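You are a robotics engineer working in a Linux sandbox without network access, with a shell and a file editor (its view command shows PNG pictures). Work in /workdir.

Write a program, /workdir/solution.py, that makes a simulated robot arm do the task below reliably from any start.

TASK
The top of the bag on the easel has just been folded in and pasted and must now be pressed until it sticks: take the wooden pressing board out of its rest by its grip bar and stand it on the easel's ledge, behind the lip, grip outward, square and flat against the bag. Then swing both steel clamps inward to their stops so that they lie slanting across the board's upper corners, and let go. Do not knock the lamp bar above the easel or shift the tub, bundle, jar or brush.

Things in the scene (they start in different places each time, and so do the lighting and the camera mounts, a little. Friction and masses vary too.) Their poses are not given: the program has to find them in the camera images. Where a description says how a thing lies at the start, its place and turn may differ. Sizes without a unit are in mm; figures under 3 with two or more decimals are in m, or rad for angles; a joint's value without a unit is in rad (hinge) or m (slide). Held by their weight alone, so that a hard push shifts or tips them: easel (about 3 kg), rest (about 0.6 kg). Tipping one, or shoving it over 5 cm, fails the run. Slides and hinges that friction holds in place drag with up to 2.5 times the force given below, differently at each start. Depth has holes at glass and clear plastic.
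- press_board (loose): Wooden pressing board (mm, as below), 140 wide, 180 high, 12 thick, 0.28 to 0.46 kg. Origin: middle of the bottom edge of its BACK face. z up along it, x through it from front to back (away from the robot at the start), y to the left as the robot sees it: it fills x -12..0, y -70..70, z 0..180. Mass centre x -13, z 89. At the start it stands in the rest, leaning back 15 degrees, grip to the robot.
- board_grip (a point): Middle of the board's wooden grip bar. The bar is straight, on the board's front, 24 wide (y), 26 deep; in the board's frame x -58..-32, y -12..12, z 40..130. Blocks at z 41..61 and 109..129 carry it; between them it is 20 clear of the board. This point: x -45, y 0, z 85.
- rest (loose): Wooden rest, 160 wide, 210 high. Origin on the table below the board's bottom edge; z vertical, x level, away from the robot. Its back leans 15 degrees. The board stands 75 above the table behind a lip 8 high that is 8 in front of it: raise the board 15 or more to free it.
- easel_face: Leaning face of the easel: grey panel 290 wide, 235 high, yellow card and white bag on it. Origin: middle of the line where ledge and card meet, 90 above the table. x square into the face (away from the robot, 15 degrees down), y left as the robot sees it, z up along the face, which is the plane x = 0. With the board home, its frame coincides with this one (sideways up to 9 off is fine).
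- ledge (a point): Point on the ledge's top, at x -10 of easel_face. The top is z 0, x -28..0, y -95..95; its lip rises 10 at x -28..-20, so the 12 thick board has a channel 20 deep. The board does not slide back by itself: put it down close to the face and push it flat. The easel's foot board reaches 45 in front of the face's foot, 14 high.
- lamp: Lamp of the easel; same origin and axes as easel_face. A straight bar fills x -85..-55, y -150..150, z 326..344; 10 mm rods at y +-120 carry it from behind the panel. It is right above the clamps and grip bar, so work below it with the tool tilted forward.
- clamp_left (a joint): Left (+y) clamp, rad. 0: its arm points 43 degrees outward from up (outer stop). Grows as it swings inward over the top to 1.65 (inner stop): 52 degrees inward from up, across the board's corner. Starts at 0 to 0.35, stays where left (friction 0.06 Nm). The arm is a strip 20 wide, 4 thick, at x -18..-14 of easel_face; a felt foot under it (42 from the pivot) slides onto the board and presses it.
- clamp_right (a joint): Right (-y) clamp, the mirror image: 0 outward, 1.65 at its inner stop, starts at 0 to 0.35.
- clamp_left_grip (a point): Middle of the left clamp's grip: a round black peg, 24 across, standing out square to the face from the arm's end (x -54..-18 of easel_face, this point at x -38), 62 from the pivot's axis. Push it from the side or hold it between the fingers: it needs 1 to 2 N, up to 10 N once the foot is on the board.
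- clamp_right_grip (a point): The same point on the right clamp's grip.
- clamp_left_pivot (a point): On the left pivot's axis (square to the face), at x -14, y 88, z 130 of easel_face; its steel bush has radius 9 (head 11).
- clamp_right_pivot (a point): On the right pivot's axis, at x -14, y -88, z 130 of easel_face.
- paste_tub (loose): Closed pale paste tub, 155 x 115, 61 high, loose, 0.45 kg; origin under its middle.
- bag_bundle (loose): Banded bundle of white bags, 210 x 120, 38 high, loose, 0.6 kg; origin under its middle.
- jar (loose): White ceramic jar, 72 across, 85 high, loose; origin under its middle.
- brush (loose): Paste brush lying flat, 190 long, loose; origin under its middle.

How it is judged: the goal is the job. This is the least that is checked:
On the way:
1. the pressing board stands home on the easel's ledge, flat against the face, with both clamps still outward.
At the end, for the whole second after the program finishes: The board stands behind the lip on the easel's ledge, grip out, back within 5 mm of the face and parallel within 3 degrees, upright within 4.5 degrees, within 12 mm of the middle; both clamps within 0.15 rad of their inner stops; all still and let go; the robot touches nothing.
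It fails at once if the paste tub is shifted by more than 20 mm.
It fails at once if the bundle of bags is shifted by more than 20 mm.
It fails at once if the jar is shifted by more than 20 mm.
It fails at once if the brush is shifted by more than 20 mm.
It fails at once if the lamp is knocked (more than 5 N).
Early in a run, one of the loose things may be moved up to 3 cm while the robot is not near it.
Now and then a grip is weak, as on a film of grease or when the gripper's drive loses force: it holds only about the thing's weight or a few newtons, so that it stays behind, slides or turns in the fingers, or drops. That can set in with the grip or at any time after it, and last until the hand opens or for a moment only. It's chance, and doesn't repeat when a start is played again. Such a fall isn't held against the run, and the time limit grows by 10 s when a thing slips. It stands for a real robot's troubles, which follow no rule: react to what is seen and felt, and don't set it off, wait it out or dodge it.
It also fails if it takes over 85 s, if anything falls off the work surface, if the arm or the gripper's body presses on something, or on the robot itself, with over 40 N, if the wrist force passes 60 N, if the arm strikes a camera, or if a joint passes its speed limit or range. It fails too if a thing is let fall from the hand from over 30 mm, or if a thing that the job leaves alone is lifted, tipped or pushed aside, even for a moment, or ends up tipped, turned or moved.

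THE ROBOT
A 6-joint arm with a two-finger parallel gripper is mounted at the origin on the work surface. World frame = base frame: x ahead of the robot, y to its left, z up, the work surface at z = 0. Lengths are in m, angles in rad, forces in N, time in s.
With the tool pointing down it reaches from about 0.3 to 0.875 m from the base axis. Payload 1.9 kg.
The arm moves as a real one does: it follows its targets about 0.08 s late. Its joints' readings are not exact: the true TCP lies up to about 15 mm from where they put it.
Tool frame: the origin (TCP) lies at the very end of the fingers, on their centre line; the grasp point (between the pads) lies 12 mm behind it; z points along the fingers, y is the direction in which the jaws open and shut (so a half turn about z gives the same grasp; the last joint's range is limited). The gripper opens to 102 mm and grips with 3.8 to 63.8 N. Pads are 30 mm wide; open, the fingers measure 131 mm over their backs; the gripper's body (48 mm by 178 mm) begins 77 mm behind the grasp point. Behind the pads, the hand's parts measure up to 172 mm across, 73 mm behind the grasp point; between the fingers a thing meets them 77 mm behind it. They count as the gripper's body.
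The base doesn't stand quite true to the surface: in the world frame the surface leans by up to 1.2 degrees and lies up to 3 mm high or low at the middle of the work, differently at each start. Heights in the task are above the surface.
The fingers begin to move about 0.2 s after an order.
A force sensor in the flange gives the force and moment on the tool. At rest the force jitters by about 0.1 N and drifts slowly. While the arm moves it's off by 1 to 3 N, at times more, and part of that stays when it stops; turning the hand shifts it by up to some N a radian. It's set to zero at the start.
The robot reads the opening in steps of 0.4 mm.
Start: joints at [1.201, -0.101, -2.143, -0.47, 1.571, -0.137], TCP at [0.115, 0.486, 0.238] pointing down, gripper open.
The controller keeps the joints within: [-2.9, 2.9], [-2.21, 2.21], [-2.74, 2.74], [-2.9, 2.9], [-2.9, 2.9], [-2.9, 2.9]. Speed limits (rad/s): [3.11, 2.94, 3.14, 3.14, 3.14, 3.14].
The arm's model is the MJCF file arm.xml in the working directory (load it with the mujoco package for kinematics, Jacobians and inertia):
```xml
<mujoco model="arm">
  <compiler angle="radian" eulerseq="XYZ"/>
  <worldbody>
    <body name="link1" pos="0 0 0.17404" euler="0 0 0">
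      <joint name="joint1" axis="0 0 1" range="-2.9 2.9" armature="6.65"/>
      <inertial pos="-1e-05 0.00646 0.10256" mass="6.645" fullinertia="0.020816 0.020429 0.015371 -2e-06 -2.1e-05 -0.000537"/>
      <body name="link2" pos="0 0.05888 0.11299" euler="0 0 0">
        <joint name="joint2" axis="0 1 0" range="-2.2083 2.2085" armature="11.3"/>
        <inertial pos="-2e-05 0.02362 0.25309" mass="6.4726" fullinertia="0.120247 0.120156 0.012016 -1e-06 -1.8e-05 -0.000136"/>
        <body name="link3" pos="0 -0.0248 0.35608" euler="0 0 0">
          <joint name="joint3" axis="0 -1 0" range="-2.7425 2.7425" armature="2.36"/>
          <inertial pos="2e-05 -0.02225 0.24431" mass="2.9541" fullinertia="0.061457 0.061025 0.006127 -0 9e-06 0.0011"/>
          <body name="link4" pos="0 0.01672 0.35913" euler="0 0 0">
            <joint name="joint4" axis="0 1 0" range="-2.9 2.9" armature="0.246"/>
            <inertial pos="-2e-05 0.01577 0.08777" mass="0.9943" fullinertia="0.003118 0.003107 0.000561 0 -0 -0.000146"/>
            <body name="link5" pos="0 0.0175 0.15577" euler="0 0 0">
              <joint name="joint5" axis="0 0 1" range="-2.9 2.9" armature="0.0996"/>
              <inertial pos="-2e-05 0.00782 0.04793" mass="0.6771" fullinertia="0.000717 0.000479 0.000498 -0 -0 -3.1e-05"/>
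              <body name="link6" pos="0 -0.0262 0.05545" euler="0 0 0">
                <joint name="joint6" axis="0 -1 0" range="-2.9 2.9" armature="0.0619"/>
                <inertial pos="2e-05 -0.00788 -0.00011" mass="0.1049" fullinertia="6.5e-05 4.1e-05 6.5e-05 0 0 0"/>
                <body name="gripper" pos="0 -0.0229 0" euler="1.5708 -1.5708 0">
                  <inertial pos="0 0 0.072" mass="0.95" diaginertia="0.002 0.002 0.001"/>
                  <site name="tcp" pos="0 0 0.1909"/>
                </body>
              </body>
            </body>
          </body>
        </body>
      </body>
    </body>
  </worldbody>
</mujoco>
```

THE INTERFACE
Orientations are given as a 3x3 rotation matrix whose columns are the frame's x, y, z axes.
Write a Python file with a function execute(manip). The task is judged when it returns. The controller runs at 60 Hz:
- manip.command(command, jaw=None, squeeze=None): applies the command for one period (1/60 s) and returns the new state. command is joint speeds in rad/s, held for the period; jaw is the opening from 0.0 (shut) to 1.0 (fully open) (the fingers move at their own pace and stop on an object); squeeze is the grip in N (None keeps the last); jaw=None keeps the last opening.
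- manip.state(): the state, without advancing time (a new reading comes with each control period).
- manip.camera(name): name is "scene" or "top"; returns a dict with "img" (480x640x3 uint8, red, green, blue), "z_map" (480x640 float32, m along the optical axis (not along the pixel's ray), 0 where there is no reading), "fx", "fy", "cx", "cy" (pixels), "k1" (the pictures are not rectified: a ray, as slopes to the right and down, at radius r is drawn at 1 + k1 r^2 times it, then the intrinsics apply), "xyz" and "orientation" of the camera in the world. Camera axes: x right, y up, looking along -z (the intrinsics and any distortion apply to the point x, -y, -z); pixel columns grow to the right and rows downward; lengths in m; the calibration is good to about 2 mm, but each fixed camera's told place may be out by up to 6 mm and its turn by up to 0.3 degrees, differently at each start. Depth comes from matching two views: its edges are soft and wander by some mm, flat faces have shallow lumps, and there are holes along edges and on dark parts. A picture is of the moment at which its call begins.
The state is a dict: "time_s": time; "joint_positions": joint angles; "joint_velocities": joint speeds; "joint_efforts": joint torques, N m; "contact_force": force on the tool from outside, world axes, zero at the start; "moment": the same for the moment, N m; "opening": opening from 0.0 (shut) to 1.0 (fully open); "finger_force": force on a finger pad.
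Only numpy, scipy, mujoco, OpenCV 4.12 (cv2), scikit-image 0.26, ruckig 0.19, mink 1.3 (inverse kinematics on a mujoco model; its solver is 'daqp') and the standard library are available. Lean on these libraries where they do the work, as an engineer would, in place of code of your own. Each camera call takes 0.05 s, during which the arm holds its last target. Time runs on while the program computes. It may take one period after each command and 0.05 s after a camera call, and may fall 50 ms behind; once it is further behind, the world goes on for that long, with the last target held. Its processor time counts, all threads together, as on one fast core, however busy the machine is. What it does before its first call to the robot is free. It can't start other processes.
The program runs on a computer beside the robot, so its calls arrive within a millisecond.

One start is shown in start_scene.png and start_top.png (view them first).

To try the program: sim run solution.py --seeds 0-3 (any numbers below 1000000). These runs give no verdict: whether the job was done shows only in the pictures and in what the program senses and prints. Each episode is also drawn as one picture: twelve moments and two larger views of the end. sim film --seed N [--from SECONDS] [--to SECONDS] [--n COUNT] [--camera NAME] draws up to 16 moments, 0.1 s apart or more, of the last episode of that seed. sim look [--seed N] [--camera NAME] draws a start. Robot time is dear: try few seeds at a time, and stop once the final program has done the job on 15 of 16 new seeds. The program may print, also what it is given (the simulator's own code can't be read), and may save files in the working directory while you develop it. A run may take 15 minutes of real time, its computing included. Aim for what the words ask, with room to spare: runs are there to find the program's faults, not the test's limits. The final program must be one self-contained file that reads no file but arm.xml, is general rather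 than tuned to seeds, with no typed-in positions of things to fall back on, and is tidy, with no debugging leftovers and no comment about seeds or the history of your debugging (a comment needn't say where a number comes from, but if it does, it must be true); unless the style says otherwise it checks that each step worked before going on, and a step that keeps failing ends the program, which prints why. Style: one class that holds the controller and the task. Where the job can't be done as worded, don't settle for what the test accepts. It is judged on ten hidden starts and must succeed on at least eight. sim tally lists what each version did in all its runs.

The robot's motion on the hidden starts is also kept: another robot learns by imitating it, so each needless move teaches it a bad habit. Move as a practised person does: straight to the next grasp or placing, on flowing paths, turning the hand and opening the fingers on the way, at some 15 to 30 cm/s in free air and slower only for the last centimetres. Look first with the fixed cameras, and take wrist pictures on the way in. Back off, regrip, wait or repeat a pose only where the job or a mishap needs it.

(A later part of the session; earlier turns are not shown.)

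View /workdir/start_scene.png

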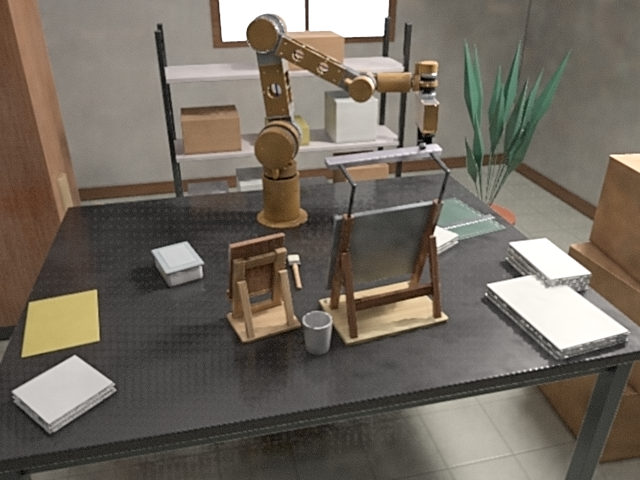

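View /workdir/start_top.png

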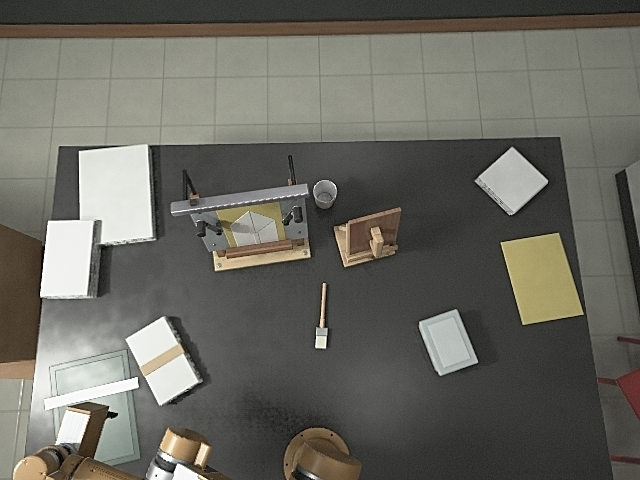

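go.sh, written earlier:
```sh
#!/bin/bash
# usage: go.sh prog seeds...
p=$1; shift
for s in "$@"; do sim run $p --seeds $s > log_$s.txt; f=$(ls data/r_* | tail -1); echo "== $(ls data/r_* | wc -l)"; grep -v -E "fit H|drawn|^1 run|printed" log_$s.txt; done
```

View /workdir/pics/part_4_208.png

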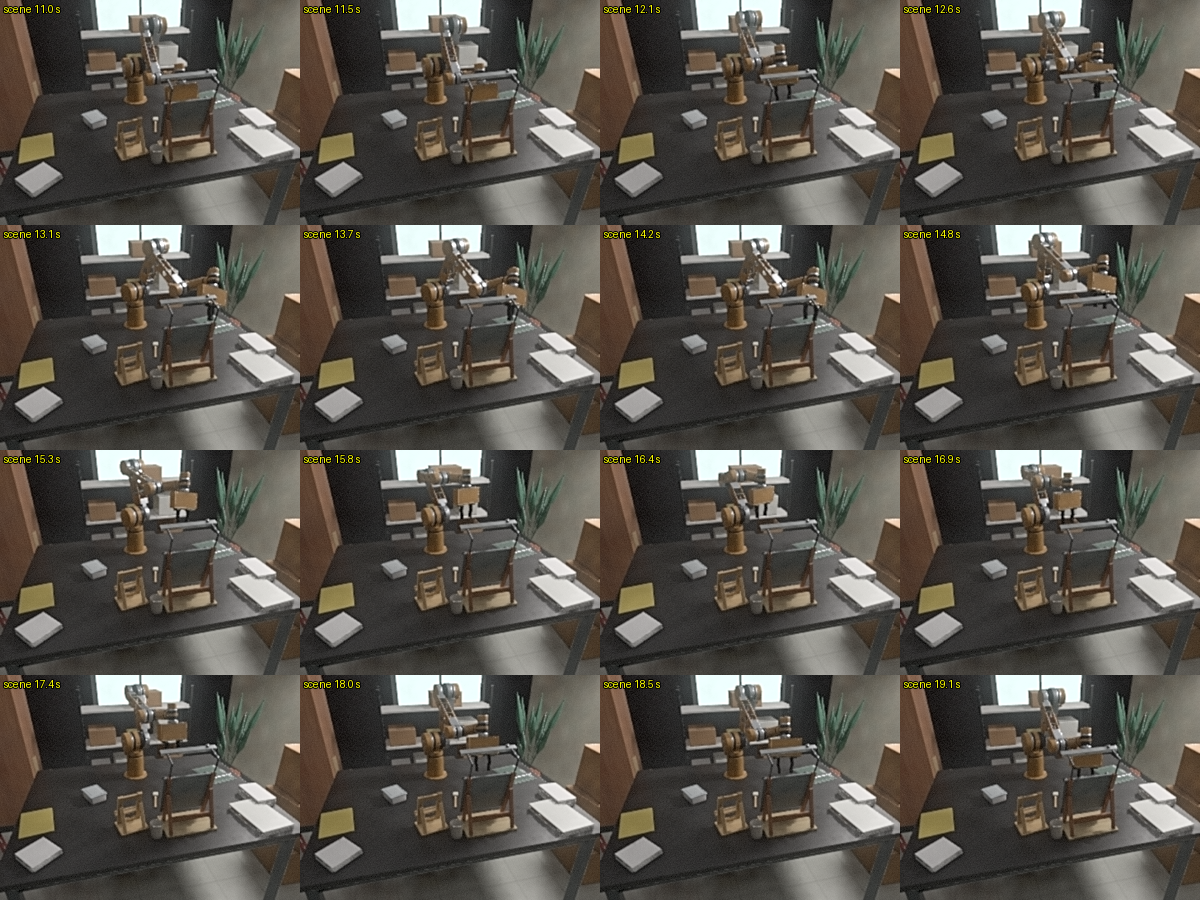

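```bash
cd /workdir && sim film --seed 208 --from 9 --to 19.1 --n 12 --camera top; ./go.sh dev.py 208; ls data/r_* | wc -l
```

```text
picture: /workdir/pics/part_5_208.png
== 41
seed 208: ran (20.87 s, 0.05 s of it while the program computed)
  peaks (forces smoothed over 0.04 s; joint_speed as a share of its limit): {'wrist_N': 11.56, 'joint_speed': 0.33}
    0.05  fit B 1 [ 637.6 -154.9   71.5   -1.    15.3   11. ] from first [-0.9  2.1  0.6  0.1  0.  -0.5]
    3.53  fit B 1 [ 637.4 -155.4   72.2   -1.1   15.3   11.4] from first [-1.4  0.6  1.2  0.2 -0.  -0.9]
    5.58  fit B 2 [ 643.2 -156.   100.    -1.4   15.9   11.6] from first [-0.5 -0.4 -3.3  0.   1.   0.2]
    7.68  fit B 1 [617.1 158.5 127.3   0.1  14.4  -0.3] from first [ 3.1  0.1 -0.1 -0.  -1.  -1.4]
    9.18 touch True went 5.4 [-2.1  0.   0.7] ff 59.7
    9.68 touch True went 4.0 [1.8 0.8 0.6] ff 20.0
    9.73  fit B 3 [671.8 158.6  88.7   0.2  15.4   1.3] from first [-0.5  8.9  0.  -0.   0.  -0. ]
    11.83  fit B 3 [672.  158.1  88.6   0.2  15.4   1.2] from first [-0.1  8.2  0.  -0.   0.   0. ]
    11.83  clamps [0.22, 0.18]
    14.25 touch True went 5.4 [-33.5  61.3 173.8] ff 3.0
    16.32  fit B 3 [671.9 158.   88.7   0.2  15.4   1.1] from first [-0.5  8.1 -0.   0.   0.  -0. ]
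    16.32  clamps [1.7, 0.19]
    18.70 touch True went 6.1 [-32.9 -61.  174.4] ff 3.9
    19.52  fit B 3 [672.1 156.7  88.7   0.2  15.4   1.5] from first [-0.8  6.7  0.  -0.  -0.   0. ]
    19.52  clamps [1.71, 1.63]
    19.52 DONE
    qmin [-0.47, -0.44, -2.5, -1.71, 1.08, -0.7] qmax [1.2, 0.62, -1.76, -0.47, 1.95, 0.47]
41
```

View /workdir/pics/part_5_208.png

```bash
cd /workdir && python an.py 40; cat t13.py; cat log_208.txt | grep -E "fit E|fit H"; sim tally | tail -30
```

View /workdir/pics/a.png

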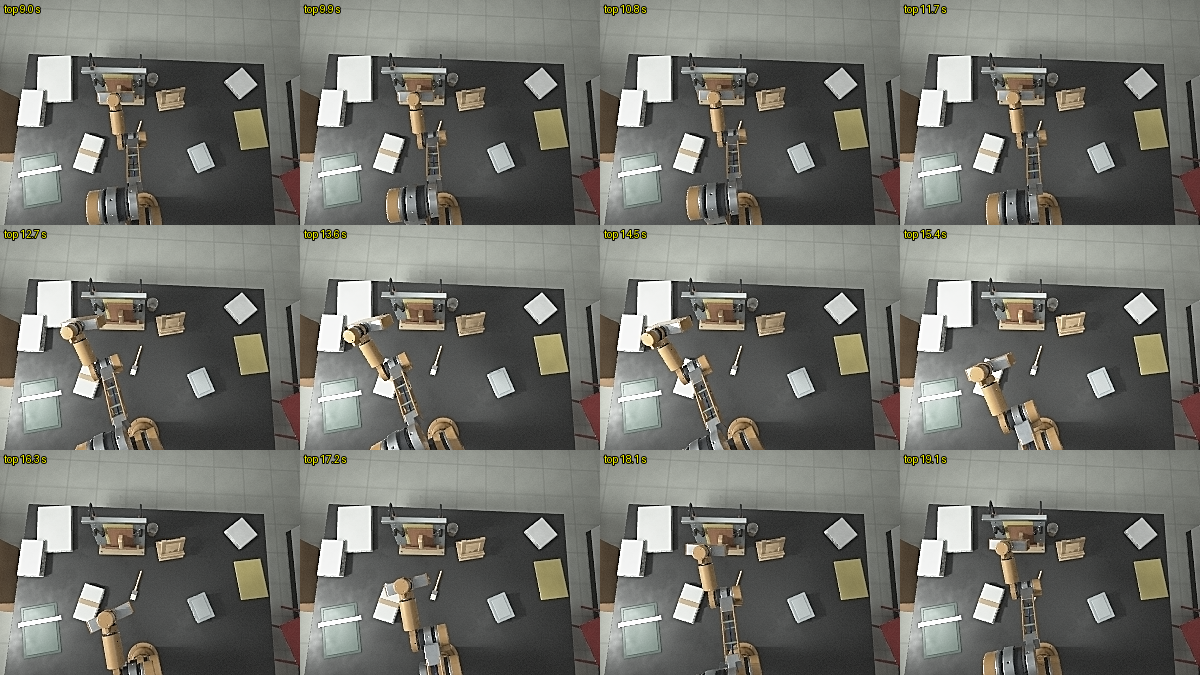

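```text
from an import *
from dev import show
import time
class P(BoardPresser):
    def best_fit(s,*a):s.r=super().best_fit(*a);return s.r
    def face_terms(s,*a):s.ft=super().face_terms(*a);return s.ft
for i in range(16,38):
    log,shots=load(i);b=P(M());setshot(b,*shots[0][:2]);o=[]
    for shot,st,it in shots[2:]:
        l=min(log,key=lambda l:abs(l[1]['time_s']-st['time_s']-.1));b.easel=l[5];b.offset=l[3];setshot(b,shot,st)
        h=b.board_is_home([(CLAMP,b.easel@b.peg(s,a)) for s in(1,-1) if (a:=b.clamp_angle(s)) is not None])
        if b.r is None:o.append('-');continue
        x,y,_=apply(inv(b.easel),b.r[:3,3])*1000;o.append('%s(%.1f %.1f)'%('H' if h else 'n',np.median(b.ft[2][b.ft[1][:,0]<0])*1000-x,y))
    print(i,*o)
# guard margins in recorded free moves
for i in (16,17,19,21,22,24,25,26,32,33,35,36,37):
    log,shots=load(i);b=P(M());out=[];cur=None
    for tag,st,tg,off,z,E in log:
        r=st['moment']@b.hand_at(st['joint_positions'])[:3,:3]*[1,.55,1]
        if tag!=cur:
            cur=tag;lv=r.copy()
            if tag.startswith('glide'):out.append([st['time_s'],0])
        if tag.startswith("glide") and st["time_s"]<out[-1][0]+.5:lv=r.copy()
        if tag.startswith("glide"):c=r-lv;lv+=c*DT/.5;out[-1][1]=max(out[-1][1],norm(c))
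    print(i,' '.join('%.0f:%.2f'%tuple(o) for o in out[:-4]))
    0.05  fit E 1 [644.9 147.1  87.5   0.3  15.4   0.9] from first [-0.9  2.   0.6  0.   0.  -0. ]
    3.53  fit H True [ 0.3 -0.7  5.1]
    5.58  fit E 1 [671.9 158.1  88.4   0.3  15.4   1. ] from first [-2.   1.7  1.3  0.1  0.  -0.2]
    7.68  fit H True [0.4 1.1 4.9]
    7.68  fit E 1 [672.1 158.   88.5   0.2  15.4   1.2] from first [-2.   1.   1.5 -0.  -0.   0. ]
    11.83  fit H True [-1.4  1.2  5.9]
    16.32  fit H True [-0.3 -0.4  3.2]
    19.52  fit H True [-1.4  1.9  5.7]
version 1, cap.py: 8 runs, on seeds 0-7; peak wrist force 0 N, highest fall 0 mm, largest shift of a thing to be left alone 0 mm
version 2, probe.py: 3 runs, on seeds 0-1,5; peak wrist force 28 N, highest fall 0 mm, largest shift of a thing to be left alone 111 mm
version 3, dev.py: 1 runs, on seeds 1; peak wrist force 22 N, highest fall 0 mm, largest shift of a thing to be left alone 0 mm
version 4, dev.py: 3 runs, on seeds 0,5,8; peak wrist force 16 N, highest fall 38 mm, largest shift of a thing to be left alone 0 mm
version 5, dev.py: 6 runs, on seeds 2-7; peak wrist force 12 N, highest fall 0 mm, largest shift of a thing to be left alone 1 mm
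version 6, dev.py: 6 runs, on seeds 2,4-7,9; peak wrist force 16 N, highest fall 0 mm, largest shift of a thing to be left alone 0 mm
version 7, dev.py: 8 runs, on seeds 0,5,10-11; peak wrist force 28 N, highest fall 0 mm, largest shift of a thing to be left alone 24 mm
version 8, inj.py: 15 runs, on seeds 8,12-23; peak wrist force 21 N, highest fall 103 mm, largest shift of a thing to be left alone 117 mm
version 9, solution.py: 8 runs, on seeds 100-107; peak wrist force 21 N, highest fall 0 mm, largest shift of a thing to be left alone 1 mm
version 10, dev.py: 3 runs, on seeds 106-107,208; peak wrist force 21 N, highest fall 0 mm, largest shift of a thing to be left alone 4 mm
version 11, inj2.py: 1 runs, on seeds 106; peak wrist force 18 N, highest fall 0 mm, largest shift of a thing to be left alone 0 mm
version 12, solution.py as it stands: 16 runs, on seeds 200-215; peak wrist force 61 N, highest fall 0 mm, largest shift of a thing to be left alone 1 mm
```

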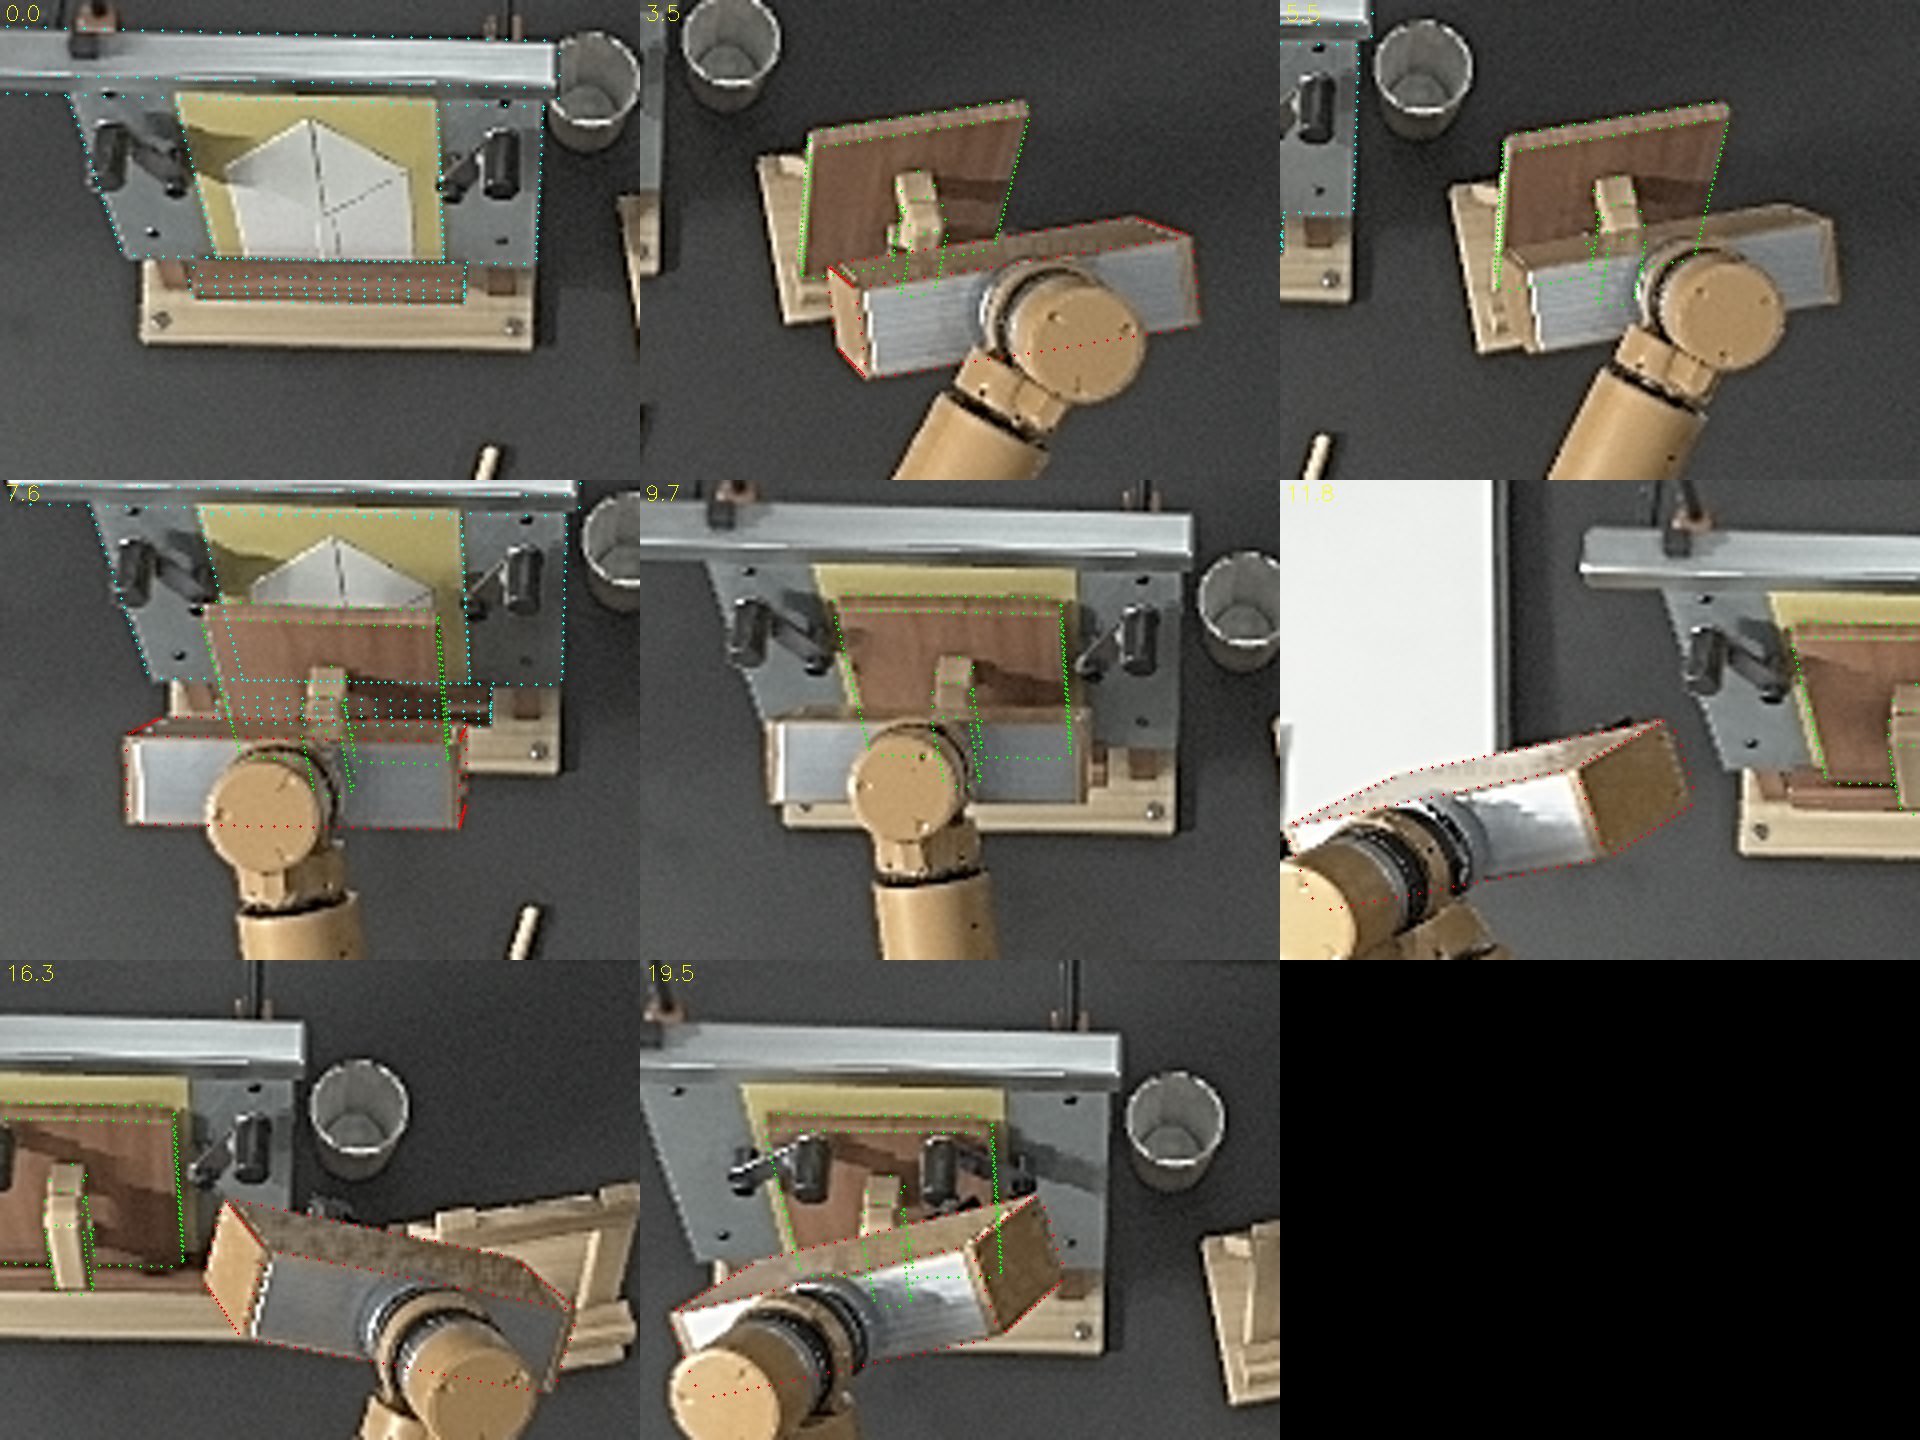

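```bash
cd /workdir && ls -la pics/*208*; python -c "
import cv2,glob,numpy as np
a=cv2.imread('pics/part_5_208.png');t=[]
for k in range(12):
    r,c=divmod(k,4);t.append(cv2.resize(a[r*225+55:r*225+125,c*300+70:c*300+160],None,fx=5,fy=5,interpolation=cv2.INTER_CUBIC))
cv2.imwrite('pics/z.png',np.vstack([np.hstack(t[i:i+4]) for i in (0,4,8)]))
"
```

View /workdir/pics/z.png

```text
-rw-r--r-- 1 agent agent 1985274 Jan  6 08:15 pics/film_77_208.png
-rw-r--r-- 1 agent agent 1955783 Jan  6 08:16 pics/film_78_208.png
-rw-r--r-- 1 agent agent 1448196 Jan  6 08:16 pics/part_4_208.png
-rw-r--r-- 1 agent agent 1032829 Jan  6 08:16 pics/part_5_208.png
```

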